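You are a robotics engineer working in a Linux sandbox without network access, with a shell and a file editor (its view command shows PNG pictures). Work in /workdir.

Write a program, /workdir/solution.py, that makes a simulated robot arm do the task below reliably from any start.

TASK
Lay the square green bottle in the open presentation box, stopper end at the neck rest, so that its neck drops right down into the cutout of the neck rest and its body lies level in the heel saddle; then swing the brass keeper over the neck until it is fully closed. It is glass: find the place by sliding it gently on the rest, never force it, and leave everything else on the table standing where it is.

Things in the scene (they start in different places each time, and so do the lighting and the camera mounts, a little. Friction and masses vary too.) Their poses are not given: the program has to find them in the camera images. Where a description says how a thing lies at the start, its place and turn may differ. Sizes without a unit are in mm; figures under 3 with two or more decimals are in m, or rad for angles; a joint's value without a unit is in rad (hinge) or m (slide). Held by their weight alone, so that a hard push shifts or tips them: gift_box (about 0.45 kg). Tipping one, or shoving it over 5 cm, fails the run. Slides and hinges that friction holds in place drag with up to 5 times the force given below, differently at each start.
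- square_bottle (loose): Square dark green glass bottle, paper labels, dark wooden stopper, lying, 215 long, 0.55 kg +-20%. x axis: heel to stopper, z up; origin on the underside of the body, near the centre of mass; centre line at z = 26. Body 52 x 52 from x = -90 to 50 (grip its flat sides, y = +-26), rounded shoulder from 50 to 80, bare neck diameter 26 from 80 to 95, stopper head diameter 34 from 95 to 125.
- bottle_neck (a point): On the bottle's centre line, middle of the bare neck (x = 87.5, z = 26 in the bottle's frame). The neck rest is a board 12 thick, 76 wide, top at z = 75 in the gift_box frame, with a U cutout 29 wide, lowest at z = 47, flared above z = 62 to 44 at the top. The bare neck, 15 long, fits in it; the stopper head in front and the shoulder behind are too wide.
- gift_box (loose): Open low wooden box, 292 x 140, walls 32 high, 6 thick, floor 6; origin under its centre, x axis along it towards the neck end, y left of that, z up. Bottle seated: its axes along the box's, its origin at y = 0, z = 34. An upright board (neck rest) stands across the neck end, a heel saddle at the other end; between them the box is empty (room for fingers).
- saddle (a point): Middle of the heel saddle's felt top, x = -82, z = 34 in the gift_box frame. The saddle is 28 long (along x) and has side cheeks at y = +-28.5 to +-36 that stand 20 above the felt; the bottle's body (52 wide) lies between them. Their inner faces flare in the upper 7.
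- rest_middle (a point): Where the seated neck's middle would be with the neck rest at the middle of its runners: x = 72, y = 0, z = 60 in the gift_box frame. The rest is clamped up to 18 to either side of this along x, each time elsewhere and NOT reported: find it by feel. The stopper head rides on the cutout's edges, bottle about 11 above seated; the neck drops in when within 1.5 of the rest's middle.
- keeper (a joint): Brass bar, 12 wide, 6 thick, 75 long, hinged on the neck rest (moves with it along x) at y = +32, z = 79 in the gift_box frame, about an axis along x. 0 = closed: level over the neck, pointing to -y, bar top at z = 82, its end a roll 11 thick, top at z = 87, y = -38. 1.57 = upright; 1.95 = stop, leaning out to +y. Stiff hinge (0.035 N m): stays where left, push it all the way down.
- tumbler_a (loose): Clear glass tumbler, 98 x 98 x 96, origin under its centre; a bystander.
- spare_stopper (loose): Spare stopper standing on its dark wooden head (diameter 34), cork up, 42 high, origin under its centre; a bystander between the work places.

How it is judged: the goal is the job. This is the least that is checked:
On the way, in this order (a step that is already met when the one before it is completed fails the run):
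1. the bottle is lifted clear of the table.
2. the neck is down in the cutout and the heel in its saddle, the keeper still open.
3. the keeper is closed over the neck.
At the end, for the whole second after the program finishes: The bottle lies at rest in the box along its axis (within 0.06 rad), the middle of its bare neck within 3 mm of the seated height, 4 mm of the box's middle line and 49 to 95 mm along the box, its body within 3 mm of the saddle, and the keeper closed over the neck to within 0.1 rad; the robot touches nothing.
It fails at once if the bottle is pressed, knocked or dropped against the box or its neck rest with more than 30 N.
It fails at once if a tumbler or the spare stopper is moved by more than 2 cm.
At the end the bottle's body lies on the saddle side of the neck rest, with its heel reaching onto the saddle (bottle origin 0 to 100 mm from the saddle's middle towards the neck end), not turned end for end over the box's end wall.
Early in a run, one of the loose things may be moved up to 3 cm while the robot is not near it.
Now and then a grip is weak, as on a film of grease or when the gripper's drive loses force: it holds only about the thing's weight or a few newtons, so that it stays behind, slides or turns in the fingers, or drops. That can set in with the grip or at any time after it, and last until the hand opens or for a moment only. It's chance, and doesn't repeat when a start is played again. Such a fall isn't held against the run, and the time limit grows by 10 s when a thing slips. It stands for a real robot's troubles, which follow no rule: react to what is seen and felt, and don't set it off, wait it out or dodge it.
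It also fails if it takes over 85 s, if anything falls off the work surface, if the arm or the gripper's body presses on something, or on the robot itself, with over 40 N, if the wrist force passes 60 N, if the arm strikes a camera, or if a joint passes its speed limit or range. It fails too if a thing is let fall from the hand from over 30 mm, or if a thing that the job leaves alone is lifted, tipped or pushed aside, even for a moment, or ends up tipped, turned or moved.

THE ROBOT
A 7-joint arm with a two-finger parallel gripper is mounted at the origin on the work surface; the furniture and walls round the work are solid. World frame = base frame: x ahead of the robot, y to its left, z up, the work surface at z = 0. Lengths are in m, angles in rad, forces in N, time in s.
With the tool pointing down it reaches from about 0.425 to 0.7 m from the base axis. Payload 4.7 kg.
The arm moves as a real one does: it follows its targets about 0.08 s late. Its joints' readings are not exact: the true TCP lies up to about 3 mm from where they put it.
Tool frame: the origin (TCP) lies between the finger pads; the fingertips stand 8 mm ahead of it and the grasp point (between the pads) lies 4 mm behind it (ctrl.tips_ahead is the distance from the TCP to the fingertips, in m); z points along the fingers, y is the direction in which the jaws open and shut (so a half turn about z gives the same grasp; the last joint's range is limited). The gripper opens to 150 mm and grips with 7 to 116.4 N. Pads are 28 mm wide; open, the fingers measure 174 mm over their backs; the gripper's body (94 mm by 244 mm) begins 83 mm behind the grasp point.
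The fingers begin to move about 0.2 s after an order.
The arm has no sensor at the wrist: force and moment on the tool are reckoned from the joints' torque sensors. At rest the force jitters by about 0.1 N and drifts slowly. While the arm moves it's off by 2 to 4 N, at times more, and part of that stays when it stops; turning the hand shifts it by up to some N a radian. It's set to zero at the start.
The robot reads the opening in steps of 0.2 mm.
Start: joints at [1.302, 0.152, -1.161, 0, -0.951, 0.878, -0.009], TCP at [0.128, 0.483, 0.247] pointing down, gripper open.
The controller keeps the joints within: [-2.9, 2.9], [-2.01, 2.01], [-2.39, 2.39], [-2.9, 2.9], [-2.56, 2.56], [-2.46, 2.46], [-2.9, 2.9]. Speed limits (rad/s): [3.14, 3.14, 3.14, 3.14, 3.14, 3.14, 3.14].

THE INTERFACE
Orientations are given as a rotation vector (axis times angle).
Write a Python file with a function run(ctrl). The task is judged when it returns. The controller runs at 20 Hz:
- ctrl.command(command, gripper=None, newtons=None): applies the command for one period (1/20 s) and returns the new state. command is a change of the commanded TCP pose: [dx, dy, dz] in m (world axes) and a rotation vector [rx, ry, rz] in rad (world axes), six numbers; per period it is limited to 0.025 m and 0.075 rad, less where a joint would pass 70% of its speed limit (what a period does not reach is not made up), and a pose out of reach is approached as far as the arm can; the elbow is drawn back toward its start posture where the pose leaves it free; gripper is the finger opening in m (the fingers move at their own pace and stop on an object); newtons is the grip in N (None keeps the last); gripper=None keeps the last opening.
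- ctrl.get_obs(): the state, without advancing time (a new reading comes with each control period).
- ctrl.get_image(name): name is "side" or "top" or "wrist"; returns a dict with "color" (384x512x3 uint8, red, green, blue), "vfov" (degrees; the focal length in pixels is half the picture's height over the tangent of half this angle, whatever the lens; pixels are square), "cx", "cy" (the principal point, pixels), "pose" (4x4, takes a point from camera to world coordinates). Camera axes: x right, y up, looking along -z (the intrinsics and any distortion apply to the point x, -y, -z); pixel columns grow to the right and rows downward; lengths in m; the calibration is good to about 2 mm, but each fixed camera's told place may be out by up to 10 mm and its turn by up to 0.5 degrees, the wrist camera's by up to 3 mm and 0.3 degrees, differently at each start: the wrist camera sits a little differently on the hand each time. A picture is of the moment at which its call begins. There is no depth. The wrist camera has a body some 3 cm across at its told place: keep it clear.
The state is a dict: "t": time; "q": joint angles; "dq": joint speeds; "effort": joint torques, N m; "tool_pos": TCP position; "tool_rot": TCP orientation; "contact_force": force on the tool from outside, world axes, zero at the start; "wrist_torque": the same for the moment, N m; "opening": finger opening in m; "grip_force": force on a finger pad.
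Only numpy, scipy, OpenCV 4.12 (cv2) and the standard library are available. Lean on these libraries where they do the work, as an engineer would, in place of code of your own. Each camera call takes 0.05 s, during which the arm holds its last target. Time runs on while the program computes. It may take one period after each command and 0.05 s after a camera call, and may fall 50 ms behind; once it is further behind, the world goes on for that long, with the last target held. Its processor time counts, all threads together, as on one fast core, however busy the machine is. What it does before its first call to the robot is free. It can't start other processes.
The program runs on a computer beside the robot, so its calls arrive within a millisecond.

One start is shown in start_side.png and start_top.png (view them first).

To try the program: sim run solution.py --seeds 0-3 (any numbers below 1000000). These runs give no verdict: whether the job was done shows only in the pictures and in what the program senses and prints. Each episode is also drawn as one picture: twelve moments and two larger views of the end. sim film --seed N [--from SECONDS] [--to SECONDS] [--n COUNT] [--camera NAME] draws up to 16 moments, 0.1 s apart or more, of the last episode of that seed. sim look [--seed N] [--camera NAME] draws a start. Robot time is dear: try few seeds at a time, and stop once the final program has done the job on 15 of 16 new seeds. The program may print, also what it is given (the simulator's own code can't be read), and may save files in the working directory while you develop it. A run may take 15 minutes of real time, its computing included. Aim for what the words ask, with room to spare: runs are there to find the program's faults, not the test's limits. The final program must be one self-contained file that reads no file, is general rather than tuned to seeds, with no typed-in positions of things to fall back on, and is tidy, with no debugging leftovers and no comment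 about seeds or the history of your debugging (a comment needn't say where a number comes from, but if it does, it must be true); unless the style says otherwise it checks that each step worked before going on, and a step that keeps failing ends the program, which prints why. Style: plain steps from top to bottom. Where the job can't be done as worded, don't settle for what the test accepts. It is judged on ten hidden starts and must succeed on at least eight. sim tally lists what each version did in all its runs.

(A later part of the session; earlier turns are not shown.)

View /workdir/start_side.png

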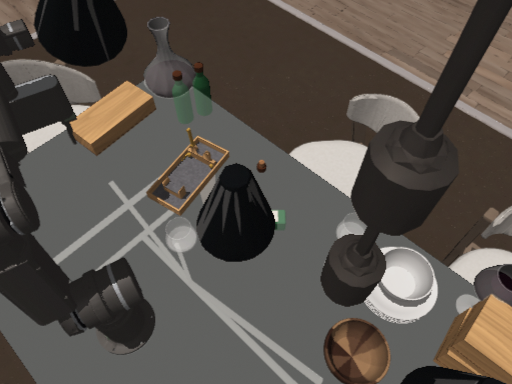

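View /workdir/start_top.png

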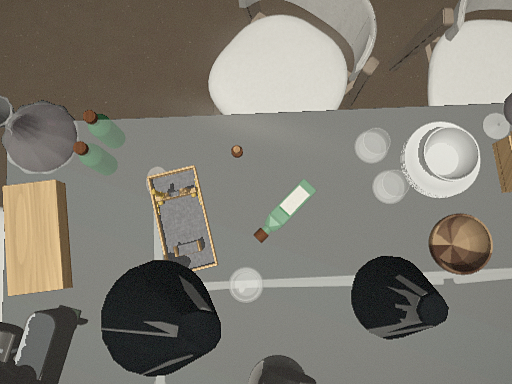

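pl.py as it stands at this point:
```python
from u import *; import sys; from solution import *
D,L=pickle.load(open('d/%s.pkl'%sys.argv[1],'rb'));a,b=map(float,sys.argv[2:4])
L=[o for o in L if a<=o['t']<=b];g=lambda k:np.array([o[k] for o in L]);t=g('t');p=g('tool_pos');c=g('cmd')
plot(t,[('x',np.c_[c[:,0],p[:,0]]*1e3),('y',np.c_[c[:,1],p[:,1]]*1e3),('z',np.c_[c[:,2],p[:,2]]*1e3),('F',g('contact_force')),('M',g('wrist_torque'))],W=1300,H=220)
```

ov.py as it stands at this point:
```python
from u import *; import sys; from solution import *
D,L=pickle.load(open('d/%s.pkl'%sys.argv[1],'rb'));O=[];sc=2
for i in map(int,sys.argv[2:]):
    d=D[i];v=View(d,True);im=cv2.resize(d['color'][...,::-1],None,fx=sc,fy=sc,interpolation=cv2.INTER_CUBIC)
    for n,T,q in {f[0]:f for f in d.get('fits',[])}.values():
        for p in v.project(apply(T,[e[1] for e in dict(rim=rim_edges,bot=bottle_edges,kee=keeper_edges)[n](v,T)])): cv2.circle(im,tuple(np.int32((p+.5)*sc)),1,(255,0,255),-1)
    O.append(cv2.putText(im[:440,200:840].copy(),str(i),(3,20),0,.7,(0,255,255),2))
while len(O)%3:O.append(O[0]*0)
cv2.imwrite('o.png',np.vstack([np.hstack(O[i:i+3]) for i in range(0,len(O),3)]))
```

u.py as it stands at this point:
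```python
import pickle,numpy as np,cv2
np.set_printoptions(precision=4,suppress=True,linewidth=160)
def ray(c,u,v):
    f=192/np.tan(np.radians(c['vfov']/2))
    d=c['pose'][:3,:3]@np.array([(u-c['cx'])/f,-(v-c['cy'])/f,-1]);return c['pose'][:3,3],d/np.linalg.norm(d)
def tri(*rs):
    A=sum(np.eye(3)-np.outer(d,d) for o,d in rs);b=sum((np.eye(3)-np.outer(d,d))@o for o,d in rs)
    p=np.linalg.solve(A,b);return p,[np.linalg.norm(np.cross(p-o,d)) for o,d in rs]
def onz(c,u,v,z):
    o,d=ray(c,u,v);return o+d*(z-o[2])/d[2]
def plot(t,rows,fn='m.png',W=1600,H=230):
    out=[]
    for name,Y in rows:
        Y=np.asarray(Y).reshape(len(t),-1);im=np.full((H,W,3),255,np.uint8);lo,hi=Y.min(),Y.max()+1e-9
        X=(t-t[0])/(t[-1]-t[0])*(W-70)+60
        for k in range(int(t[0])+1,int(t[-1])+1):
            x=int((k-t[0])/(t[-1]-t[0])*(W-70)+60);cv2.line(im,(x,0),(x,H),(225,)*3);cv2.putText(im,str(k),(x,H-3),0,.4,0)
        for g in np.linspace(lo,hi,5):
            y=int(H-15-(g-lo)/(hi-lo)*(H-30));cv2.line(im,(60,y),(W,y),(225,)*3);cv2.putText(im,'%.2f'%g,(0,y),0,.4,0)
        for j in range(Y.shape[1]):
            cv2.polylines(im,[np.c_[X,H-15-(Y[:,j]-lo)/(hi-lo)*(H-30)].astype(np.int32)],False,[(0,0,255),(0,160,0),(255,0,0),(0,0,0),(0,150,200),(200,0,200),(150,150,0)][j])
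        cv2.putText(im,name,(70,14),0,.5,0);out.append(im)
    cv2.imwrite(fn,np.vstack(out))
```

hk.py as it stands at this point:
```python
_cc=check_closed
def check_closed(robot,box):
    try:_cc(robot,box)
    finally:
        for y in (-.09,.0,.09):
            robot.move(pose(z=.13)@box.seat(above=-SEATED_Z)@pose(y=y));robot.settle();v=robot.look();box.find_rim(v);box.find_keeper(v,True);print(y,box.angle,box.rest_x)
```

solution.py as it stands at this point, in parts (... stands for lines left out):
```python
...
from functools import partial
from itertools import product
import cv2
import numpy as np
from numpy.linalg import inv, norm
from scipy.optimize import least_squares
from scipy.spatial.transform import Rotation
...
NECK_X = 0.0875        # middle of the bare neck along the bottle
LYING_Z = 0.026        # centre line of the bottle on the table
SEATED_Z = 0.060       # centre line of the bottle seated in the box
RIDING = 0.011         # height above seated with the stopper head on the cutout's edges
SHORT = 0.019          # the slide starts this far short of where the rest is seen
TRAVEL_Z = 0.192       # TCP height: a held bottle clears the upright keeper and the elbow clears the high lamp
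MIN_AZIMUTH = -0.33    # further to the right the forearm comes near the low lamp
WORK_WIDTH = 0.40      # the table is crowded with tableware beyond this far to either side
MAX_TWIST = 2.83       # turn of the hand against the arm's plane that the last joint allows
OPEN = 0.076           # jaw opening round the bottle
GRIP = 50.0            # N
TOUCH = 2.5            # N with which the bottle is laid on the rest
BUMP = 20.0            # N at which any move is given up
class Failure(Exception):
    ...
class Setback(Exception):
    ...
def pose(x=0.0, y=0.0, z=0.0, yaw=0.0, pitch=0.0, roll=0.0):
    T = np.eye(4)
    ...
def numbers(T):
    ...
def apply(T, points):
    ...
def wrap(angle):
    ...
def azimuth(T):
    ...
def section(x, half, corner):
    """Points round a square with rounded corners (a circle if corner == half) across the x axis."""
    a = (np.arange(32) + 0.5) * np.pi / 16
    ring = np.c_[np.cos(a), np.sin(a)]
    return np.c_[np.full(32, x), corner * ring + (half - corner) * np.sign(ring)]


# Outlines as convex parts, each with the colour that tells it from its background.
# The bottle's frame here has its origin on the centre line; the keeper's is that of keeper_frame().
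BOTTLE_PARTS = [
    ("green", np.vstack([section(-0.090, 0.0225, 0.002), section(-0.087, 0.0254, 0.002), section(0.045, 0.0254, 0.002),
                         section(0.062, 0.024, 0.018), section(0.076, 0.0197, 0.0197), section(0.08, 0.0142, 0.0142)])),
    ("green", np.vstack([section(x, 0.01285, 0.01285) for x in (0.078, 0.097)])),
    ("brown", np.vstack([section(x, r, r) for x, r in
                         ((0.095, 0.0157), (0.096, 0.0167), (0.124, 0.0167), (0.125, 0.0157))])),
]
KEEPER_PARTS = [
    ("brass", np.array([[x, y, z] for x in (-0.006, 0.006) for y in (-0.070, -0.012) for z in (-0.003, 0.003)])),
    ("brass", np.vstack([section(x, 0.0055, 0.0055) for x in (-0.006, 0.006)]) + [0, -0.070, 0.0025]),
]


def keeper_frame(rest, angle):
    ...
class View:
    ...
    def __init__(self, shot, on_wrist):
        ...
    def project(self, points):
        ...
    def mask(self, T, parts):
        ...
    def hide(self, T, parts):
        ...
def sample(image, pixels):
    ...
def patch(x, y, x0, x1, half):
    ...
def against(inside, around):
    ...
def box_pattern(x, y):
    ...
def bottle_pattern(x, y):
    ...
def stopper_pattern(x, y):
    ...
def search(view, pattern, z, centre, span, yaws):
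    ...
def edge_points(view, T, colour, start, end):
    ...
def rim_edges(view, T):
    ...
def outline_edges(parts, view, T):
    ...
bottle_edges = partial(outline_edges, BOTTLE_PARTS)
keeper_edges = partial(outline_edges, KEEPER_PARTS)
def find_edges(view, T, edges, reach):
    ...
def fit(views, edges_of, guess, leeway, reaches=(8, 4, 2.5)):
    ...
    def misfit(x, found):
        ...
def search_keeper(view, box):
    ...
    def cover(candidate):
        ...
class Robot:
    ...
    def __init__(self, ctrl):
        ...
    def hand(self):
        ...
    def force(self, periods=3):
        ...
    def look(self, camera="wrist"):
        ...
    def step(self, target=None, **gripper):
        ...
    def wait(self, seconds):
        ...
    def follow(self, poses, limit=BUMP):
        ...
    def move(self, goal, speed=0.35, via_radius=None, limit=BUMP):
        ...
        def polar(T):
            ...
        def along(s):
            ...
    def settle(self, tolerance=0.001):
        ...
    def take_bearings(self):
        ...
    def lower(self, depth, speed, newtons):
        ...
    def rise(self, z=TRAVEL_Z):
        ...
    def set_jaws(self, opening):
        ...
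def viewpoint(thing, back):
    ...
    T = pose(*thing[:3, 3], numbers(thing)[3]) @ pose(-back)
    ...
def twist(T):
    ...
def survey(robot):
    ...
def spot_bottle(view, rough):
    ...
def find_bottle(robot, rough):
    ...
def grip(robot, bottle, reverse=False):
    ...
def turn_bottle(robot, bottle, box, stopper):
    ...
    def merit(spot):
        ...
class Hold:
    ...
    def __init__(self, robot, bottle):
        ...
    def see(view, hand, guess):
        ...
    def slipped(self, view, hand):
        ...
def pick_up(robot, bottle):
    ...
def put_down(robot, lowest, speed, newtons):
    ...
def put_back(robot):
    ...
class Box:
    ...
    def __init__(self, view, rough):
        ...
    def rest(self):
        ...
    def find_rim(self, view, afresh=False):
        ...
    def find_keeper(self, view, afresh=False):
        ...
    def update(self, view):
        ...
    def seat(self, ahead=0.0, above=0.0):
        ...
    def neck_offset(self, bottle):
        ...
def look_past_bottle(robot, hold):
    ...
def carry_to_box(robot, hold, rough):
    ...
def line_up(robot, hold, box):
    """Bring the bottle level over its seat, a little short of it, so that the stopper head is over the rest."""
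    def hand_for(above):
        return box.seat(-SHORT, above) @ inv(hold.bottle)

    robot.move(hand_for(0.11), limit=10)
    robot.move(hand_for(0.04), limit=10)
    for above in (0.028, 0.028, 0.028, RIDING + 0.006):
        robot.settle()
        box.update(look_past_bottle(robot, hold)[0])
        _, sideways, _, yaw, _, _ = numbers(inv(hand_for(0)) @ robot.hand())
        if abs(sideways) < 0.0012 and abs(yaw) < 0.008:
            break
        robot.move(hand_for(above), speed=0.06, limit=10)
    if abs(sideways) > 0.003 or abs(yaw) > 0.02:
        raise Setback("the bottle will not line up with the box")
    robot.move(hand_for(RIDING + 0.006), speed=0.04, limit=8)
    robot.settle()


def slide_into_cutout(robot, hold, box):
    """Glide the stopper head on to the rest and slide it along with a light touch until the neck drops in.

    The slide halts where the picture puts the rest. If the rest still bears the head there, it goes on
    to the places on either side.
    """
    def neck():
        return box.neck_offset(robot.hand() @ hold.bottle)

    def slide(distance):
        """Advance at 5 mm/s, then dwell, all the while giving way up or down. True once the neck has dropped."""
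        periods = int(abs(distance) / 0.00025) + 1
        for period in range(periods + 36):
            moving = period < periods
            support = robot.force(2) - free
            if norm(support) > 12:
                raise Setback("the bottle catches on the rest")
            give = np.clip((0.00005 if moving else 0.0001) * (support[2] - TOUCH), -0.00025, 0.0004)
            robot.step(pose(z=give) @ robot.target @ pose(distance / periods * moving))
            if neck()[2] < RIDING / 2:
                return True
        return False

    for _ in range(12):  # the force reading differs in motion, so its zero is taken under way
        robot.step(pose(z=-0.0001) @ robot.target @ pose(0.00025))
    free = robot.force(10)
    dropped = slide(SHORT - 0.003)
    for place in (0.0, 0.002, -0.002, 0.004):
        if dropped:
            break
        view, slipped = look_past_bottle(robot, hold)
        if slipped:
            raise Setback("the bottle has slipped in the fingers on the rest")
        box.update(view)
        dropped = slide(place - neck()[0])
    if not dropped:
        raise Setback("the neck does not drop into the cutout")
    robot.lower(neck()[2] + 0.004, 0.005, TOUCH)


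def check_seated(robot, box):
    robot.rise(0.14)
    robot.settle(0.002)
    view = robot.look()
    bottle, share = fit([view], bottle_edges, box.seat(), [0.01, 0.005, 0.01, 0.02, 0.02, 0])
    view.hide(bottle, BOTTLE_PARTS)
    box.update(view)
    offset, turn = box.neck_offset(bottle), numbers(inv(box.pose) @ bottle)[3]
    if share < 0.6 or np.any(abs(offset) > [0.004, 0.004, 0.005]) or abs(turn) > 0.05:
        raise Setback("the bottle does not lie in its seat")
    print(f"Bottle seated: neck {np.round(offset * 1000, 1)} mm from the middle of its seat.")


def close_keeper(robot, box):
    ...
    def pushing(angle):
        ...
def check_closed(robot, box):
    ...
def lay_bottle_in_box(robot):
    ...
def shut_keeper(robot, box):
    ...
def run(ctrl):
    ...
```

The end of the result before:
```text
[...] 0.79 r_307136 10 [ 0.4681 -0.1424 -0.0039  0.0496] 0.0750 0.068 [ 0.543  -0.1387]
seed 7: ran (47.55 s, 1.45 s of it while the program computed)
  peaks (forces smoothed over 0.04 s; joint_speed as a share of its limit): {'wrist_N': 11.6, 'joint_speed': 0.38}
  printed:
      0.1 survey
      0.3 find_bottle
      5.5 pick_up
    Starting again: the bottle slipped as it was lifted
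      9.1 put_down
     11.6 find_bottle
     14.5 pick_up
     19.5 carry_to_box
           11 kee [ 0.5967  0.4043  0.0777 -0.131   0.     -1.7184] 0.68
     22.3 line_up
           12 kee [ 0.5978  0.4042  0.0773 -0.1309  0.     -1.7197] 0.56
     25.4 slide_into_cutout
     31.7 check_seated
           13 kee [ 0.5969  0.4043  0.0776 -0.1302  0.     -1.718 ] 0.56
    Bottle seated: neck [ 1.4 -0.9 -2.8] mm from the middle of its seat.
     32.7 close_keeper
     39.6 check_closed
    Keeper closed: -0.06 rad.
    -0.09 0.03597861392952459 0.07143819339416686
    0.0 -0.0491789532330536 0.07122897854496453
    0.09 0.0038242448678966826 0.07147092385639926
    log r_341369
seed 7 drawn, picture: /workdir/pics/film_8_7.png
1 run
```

```bash
cd /workdir; python3 pl.py r_341369 25 31.9; cp m.png m1.png; python3 pl.py r_341369 33.5 39.6; python3 -c "
import cv2,numpy as np
cv2.imwrite('m.png',np.hstack([cv2.imread('m1.png'),cv2.imread('m.png')]))"; python3 ov.py r_341369 4 5 14 15 16 17;python3 -c "
from u import *
D,L=pickle.load(open('d/r_341369.pkl','rb'))
from solution import *
for i in range(1,13):
  o=D[i]['obs'];T=pose(*o['tool_pos']);T[:3,:3]=Rotation.from_rotvec(o['tool_rot']).as_matrix();T=T@pose(yaw=np.pi,roll=np.pi)
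  C=D[i]['pose'];print(i,'cam',(inv(T)@C)[:3,3])
  for f in D[i].get('fits',[]):print(i,f[0],numbers(inv(T)@f[1]),f[2],D[i]['obs']['tool_pos'])
"
```

View /workdir/m.png

View /workdir/o.png

```text
1 cam [ 0.0827 -0.0008  0.1944]
1 bot [ 0.021   0.0016 -0.1729 -0.0292  0.0651  0.004 ] 0.9782608695652174 [ 0.451  -0.1512  0.1959]
2 cam [ 0.0824 -0.001   0.1942]
2 bot [ 0.0006  0.0008 -0.1305  0.0031  0.0396  0.0008] 0.9782608695652174 [ 0.4656 -0.1341  0.1535]
2 bot [ 0.0005  0.0008 -0.1275  0.0032  0.0004  0.0008] 0.989010989010989 [ 0.4656 -0.1341  0.1535]
3 cam [ 0.0827 -0.0009  0.1944]
3 bot [-0.0002  0.0001 -0.0492  0.0005  0.0083  0.0005] 1.0 [ 0.4658 -0.1333  0.0727]
4 cam [ 0.0827 -0.0008  0.1944]
4 bot [-0.0005  0.0006  0.0012  0.0009  0.0009  0.0019] 0.9719626168224299 [ 0.4663 -0.1333  0.0231]
4 bot [-0.0006  0.0006  0.0027  0.0005  0.0135  0.0019] 0.9813084112149533 [ 0.4663 -0.1333  0.0231]
5 cam [ 0.0827 -0.0005  0.194 ]
5 bot [ 0.0002  0.0011 -0.0201  0.0037 -0.0224  0.0025] 0.9619047619047619 [ 0.4631 -0.1323  0.0413]
6 cam [ 0.083  -0.0007  0.1944]
6 bot [ 0.0308 -0.0099 -0.1687  0.002   0.058  -0.0005] 0.9795918367346939 [ 0.4399 -0.1493  0.1922]
7 cam [ 0.0826 -0.0009  0.1945]
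7 bot [ 0.001   0.0009 -0.1301  0.0032  0.0304  0.0004] 0.9795918367346939 [ 0.4676 -0.1348  0.153 ]
7 bot [ 0.0009  0.0008 -0.127   0.0041 -0.0007  0.0004] 0.9896907216494846 [ 0.4676 -0.1348  0.153 ]
8 cam [ 0.0828 -0.0009  0.1944]
8 bot [ 0.0006  0.0006 -0.0493  0.0006  0.0075  0.0008] 1.0 [ 0.4677 -0.1346  0.0727]
9 cam [ 0.0827 -0.0008  0.1944]
9 bot [ 0.001   0.0006  0.0021  0.0025 -0.0004  0.001 ] 0.944954128440367 [ 0.4676 -0.1352  0.0225]
9 bot [0.0009 0.0006 0.0036 0.0025 0.0126 0.001 ] 0.926605504587156 [ 0.4676 -0.1352  0.0225]
10 cam [ 0.0831 -0.0015  0.1947]
10 bot [ 0.0016 -0.0009  0.0035  0.0025  0.0097 -0.0029] 0.9174311926605505 [ 0.4659 -0.1348  0.0413]
11 cam [ 0.0824 -0.0006  0.1945]
11 bot [0.0009 0.0005 0.0013 0.0045 0.0004 0.0011] 0.944954128440367 [0.5004 0.3682 0.1922]
11 rim [ 0.019   0.0165 -0.1935 -0.0005  0.0006  0.0006] 0.9484536082474226 [0.5004 0.3682 0.1922]
11 kee [ 0.0907  0.0484 -0.1145 -0.0005  0.0006 -1.7178] 0.6764705882352942 [0.5004 0.3682 0.1922]
12 cam [ 0.0827 -0.0008  0.1947]
12 bot [0.001  0.0002 0.0023 0.0045 0.0064 0.0014] 0.9174311926605505 [0.485  0.3859 0.097 ]
12 rim [ 0.0367  0.001  -0.0986  0.0032 -0.0005 -0.0002] 0.9583333333333334 [0.485  0.3859 0.097 ]
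12 kee [ 0.1093  0.0332 -0.0196  0.0032 -0.0005 -1.7199] 0.5645161290322581 [0.485  0.3859 0.097 ]
```

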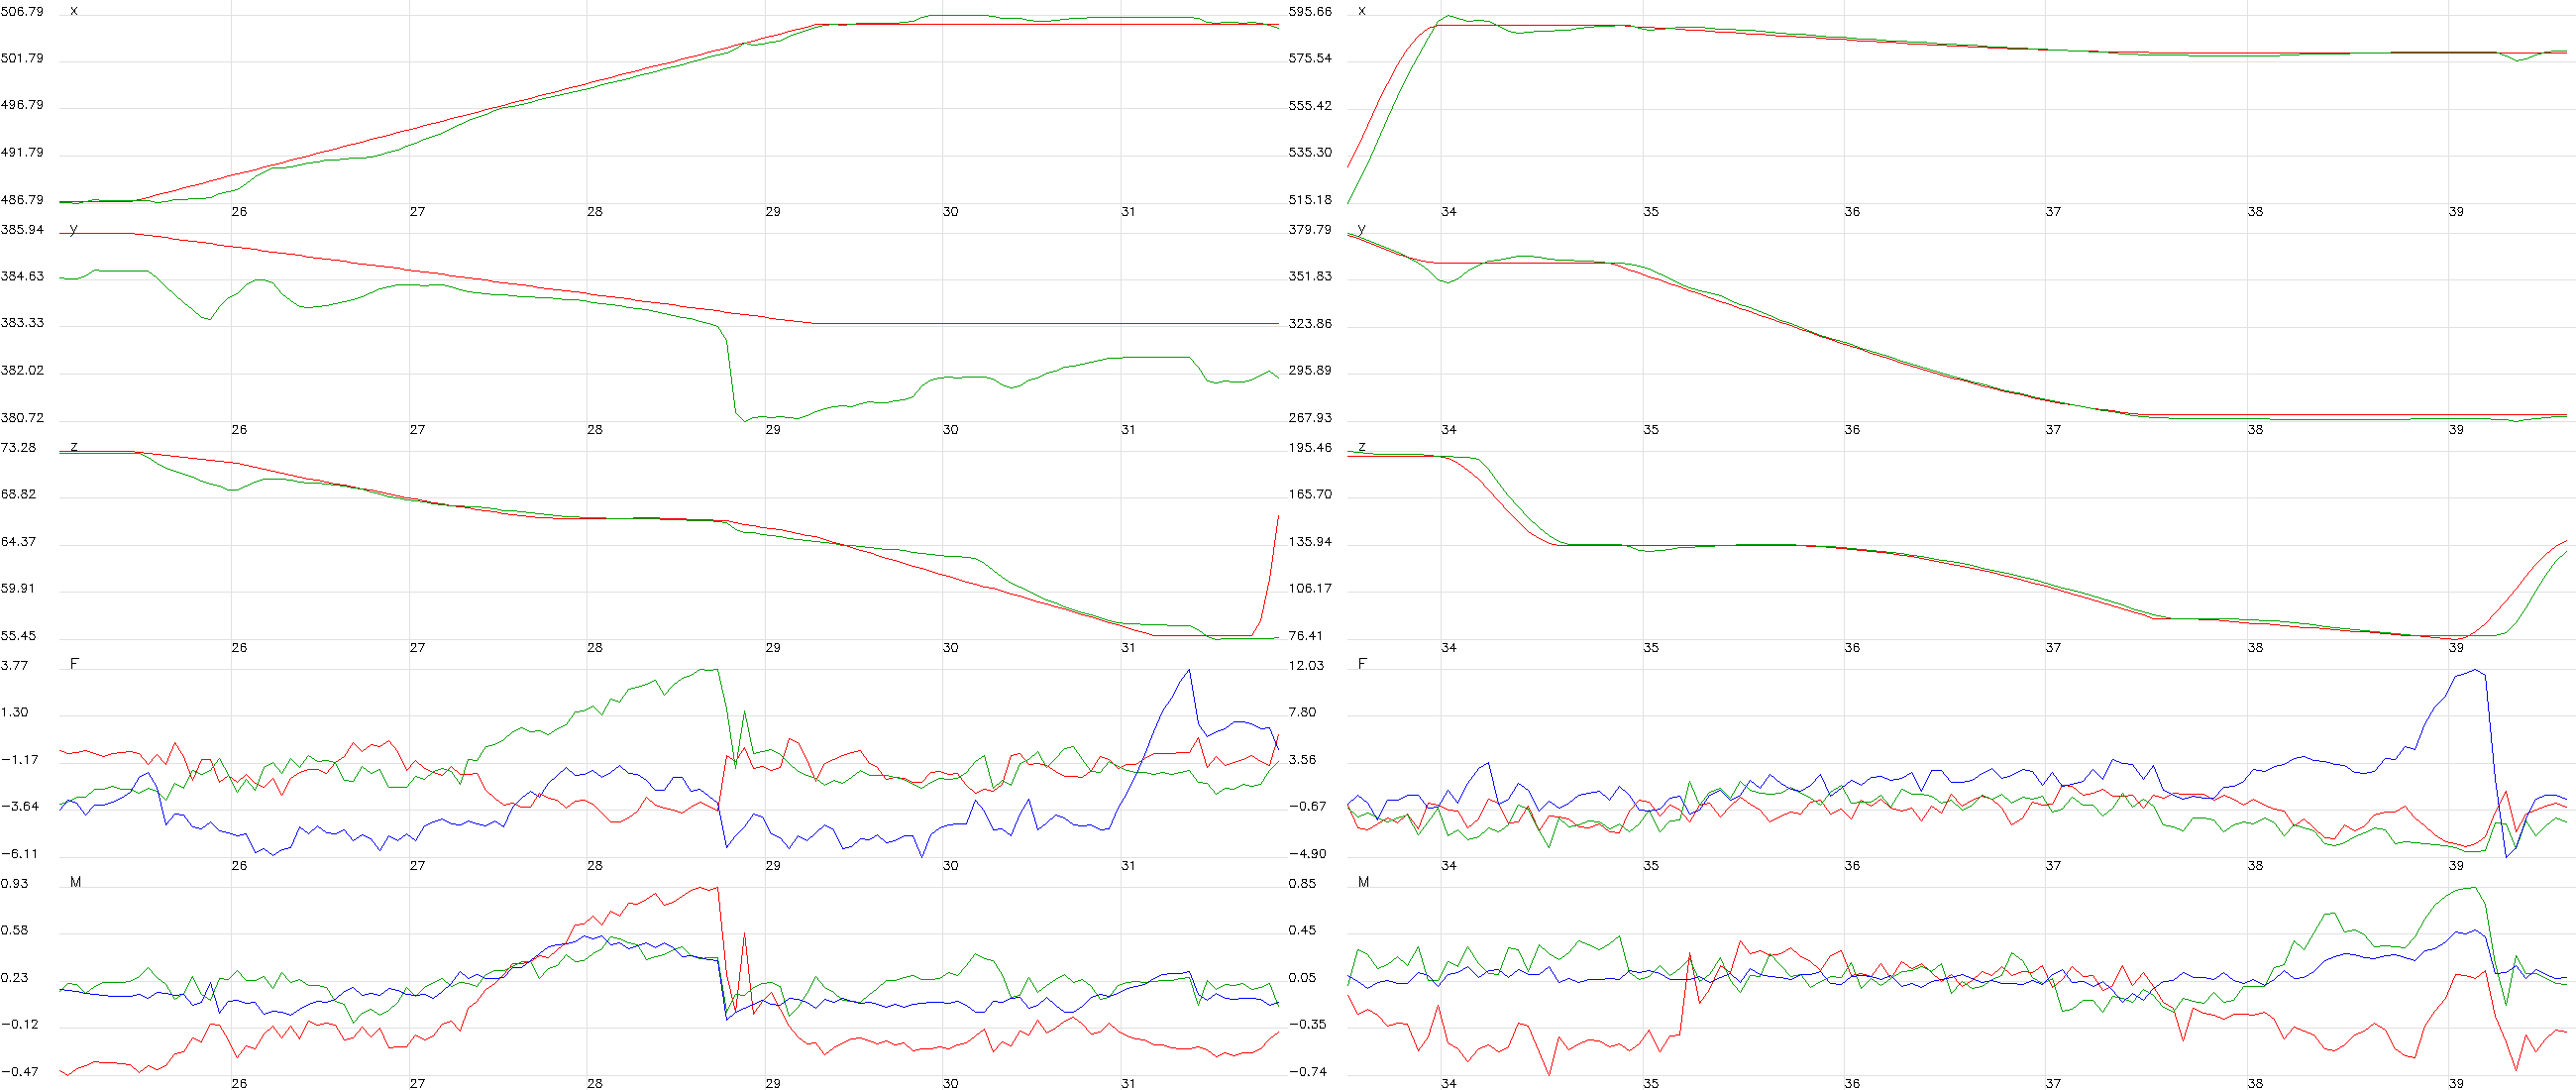

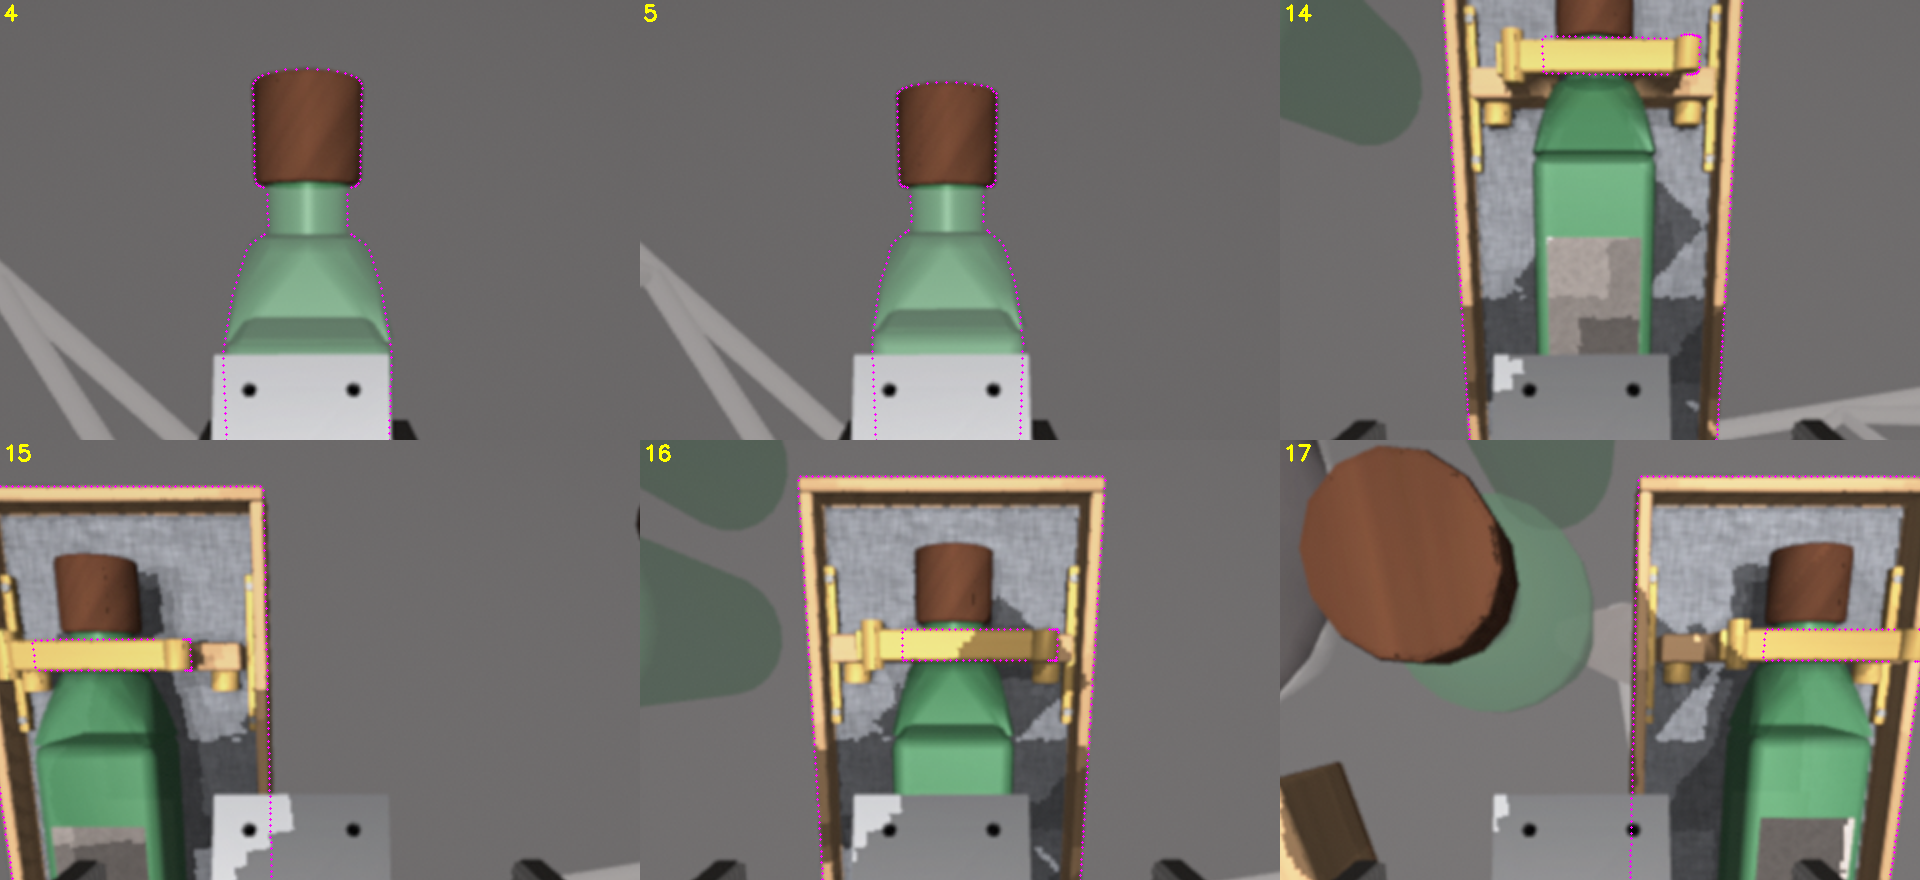

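```bash
cd /workdir; python3 - <<'E'
exec(open('ed.py').read())
rep("section(x, 0.0055, 0.0055) for x in (-0.006, 0.006)]) + [0, -0.070, 0.0025]","section(x, 0.0053, 0.0053) for x in (-0.0058, 0.0058)]) + [0, -0.0696, 0.0025]")
rep("for x in (-0.006, 0.006) for y in (-0.070, -0.012)","for x in (-0.0058, 0.0058) for y in (-0.070, -0.012)")
rep('''    robot.move(hand_for(0.04), limit=10)
    for above in (0.028, 0.028, 0.028, RIDING + 0.006):
        robot.settle()
        box.update''','''    robot.move(hand_for(0.04), limit=10)
    robot.take_bearings()
    for _ in range(4):
        box.update''')
rep('''        robot.move(hand_for(above), speed=0.06, limit=10)
''','''        robot.move(hand_for(0.03), speed=0.06, limit=10)
        robot.settle()
''')
rep('''            give = np.clip((0.00005 if moving else 0.0001) * (support[2] - TOUCH), -0.00025, 0.0004)
            robot.step(pose(z=give) @ robot.target @ pose(distance / periods * moving))
''','''            up = np.clip((0.00005 if moving else 0.0001) * (support[2] - TOUCH), -0.00025, 0.0004)
            push = support @ box.pose[:3, 1]
            aside = 0.00005 * (push - np.clip(push, -2, 2))
            robot.step(pose(z=up) @ robot.target @ pose(distance / periods * moving, aside))
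''')
rep("all the while giving way up or down. True once the neck has dropped.","giving way in height and sideways. True once the neck has dropped.")
rep("dropped = slide(SHORT - 0.003)","dropped = slide(box.neck_offset(robot.target @ hold.bottle)[0] * -1 - 0.0007)")
rep("dropped = slide(box.neck_offset(robot.target @ hold.bottle)[0] * -1 - 0.0007)","dropped = slide(-0.0007 - box.neck_offset(robot.target @ hold.bottle)[0])")
rep("np.any(abs(offset) > [0.004, 0.004, 0.005]) or abs(turn) > 0.05","max(abs(offset[:2])) > 0.004 or not -0.008 < offset[2] < 0.004 or abs(turn) > 0.05")
save()
E
sed -i 's/(-.09,.0,.09)/(.0,.06)/' hk.py; python3 mkdbg.py 0 hk.py; sim run dbg.py --seeds 30; python3 mkdbg.py 0;  sim run dbg.py --seeds 0;  sim run dbg.py --seeds 49
```

```text
seed 30: stopped at 29.83 s: the arm or the gripper's body pressed on something with over 40 N (arm wrist1 on chandelier_1_c21) (29.83 s, 0.78 s of it while the program computed)
  peaks (forces smoothed over 0.04 s; joint_speed as a share of its limit): {'wrist_N': 10.88, 'joint_speed': 0.4}
  printed:
      0.1 survey
      0.4 find_bottle
      5.3 pick_up
      9.5 carry_to_box
           6 kee [ 0.5414 -0.1062  0.0755  0.0507  0.     -1.6928] 0.69
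     12.5 line_up
     15.3 slide_into_cutout
     21.7 check_seated
           8 kee [ 0.5415 -0.1064  0.0757  0.0499  0.     -1.6903] 0.66
    Bottle seated: neck [-1.1 -0.3 -2.4] mm from the middle of its seat.
     22.6 close_keeper
     29.0 check_closed
    log r_307136
seed 30 drawn, picture: /workdir/pics/film_9_30.png
1 run
seed 0: ran (45.61 s, 1.06 s of it while the program computed)
  peaks (forces smoothed over 0.04 s; joint_speed as a share of its limit): {'wrist_N': 11.93, 'joint_speed': 0.61}
  printed:
      0.1 survey
      0.4 find_bottle
      4.9 turn_bottle
     11.6 put_down
     14.4 find_bottle
     19.9 pick_up
     24.1 carry_to_box
     26.6 line_up
     29.5 slide_into_cutout
     35.2 check_seated
    Bottle seated: neck [ 0.3 -0.5 -0.7] mm from the middle of its seat.
     36.2 close_keeper
     42.9 check_closed
    Keeper closed: -0.01 rad.
    log r_346225
seed 0 drawn, picture: /workdir/pics/film_10_0.png
1 run
seed 49: stopped at 95.01 s: out of time (95.01 s, 1.95 s of it while the program computed)
  peaks (forces smoothed over 0.04 s; joint_speed as a share of its limit): {'wrist_N': 10.14, 'joint_speed': 0.36}
  printed:
      0.1 survey
      0.5 find_bottle
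      5.7 pick_up
     10.0 carry_to_box
           6 kee [ 0.5098 -0.1432  0.0753  0.0684  0.     -0.56  ] 0.00
    Starting again: the keeper is not clear in the wrist picture
     15.5 put_down
     25.5 find_bottle
     28.2 pick_up
     32.5 carry_to_box
           12 kee [ 0.5096 -0.1432  0.0754  0.068   0.     -0.54  ] 0.00
    Starting again: the keeper is not clear in the wrist picture
     38.0 put_down
     48.0 find_bottle
     50.8 pick_up
     55.1 carry_to_box
           18 kee [ 0.5098 -0.1431  0.0754  0.0673  0.     -0.48  ] 0.00
    Starting again: the keeper is not clear in the wrist picture
     60.5 put_down
     70.3 find_bottle
     73.5 pick_up
     78.4 carry_to_box
           24 kee [ 0.5098 -0.1431  0.0754  0.0673  0.     -0.46  ] 0.00
    Starting again: the keeper is not clear in the wrist picture
     83.9 put_down
     93.9 find_bottle
    log r_324617
seed 49 drawn, picture: /workdir/pics/film_11_49.png
1 run
```

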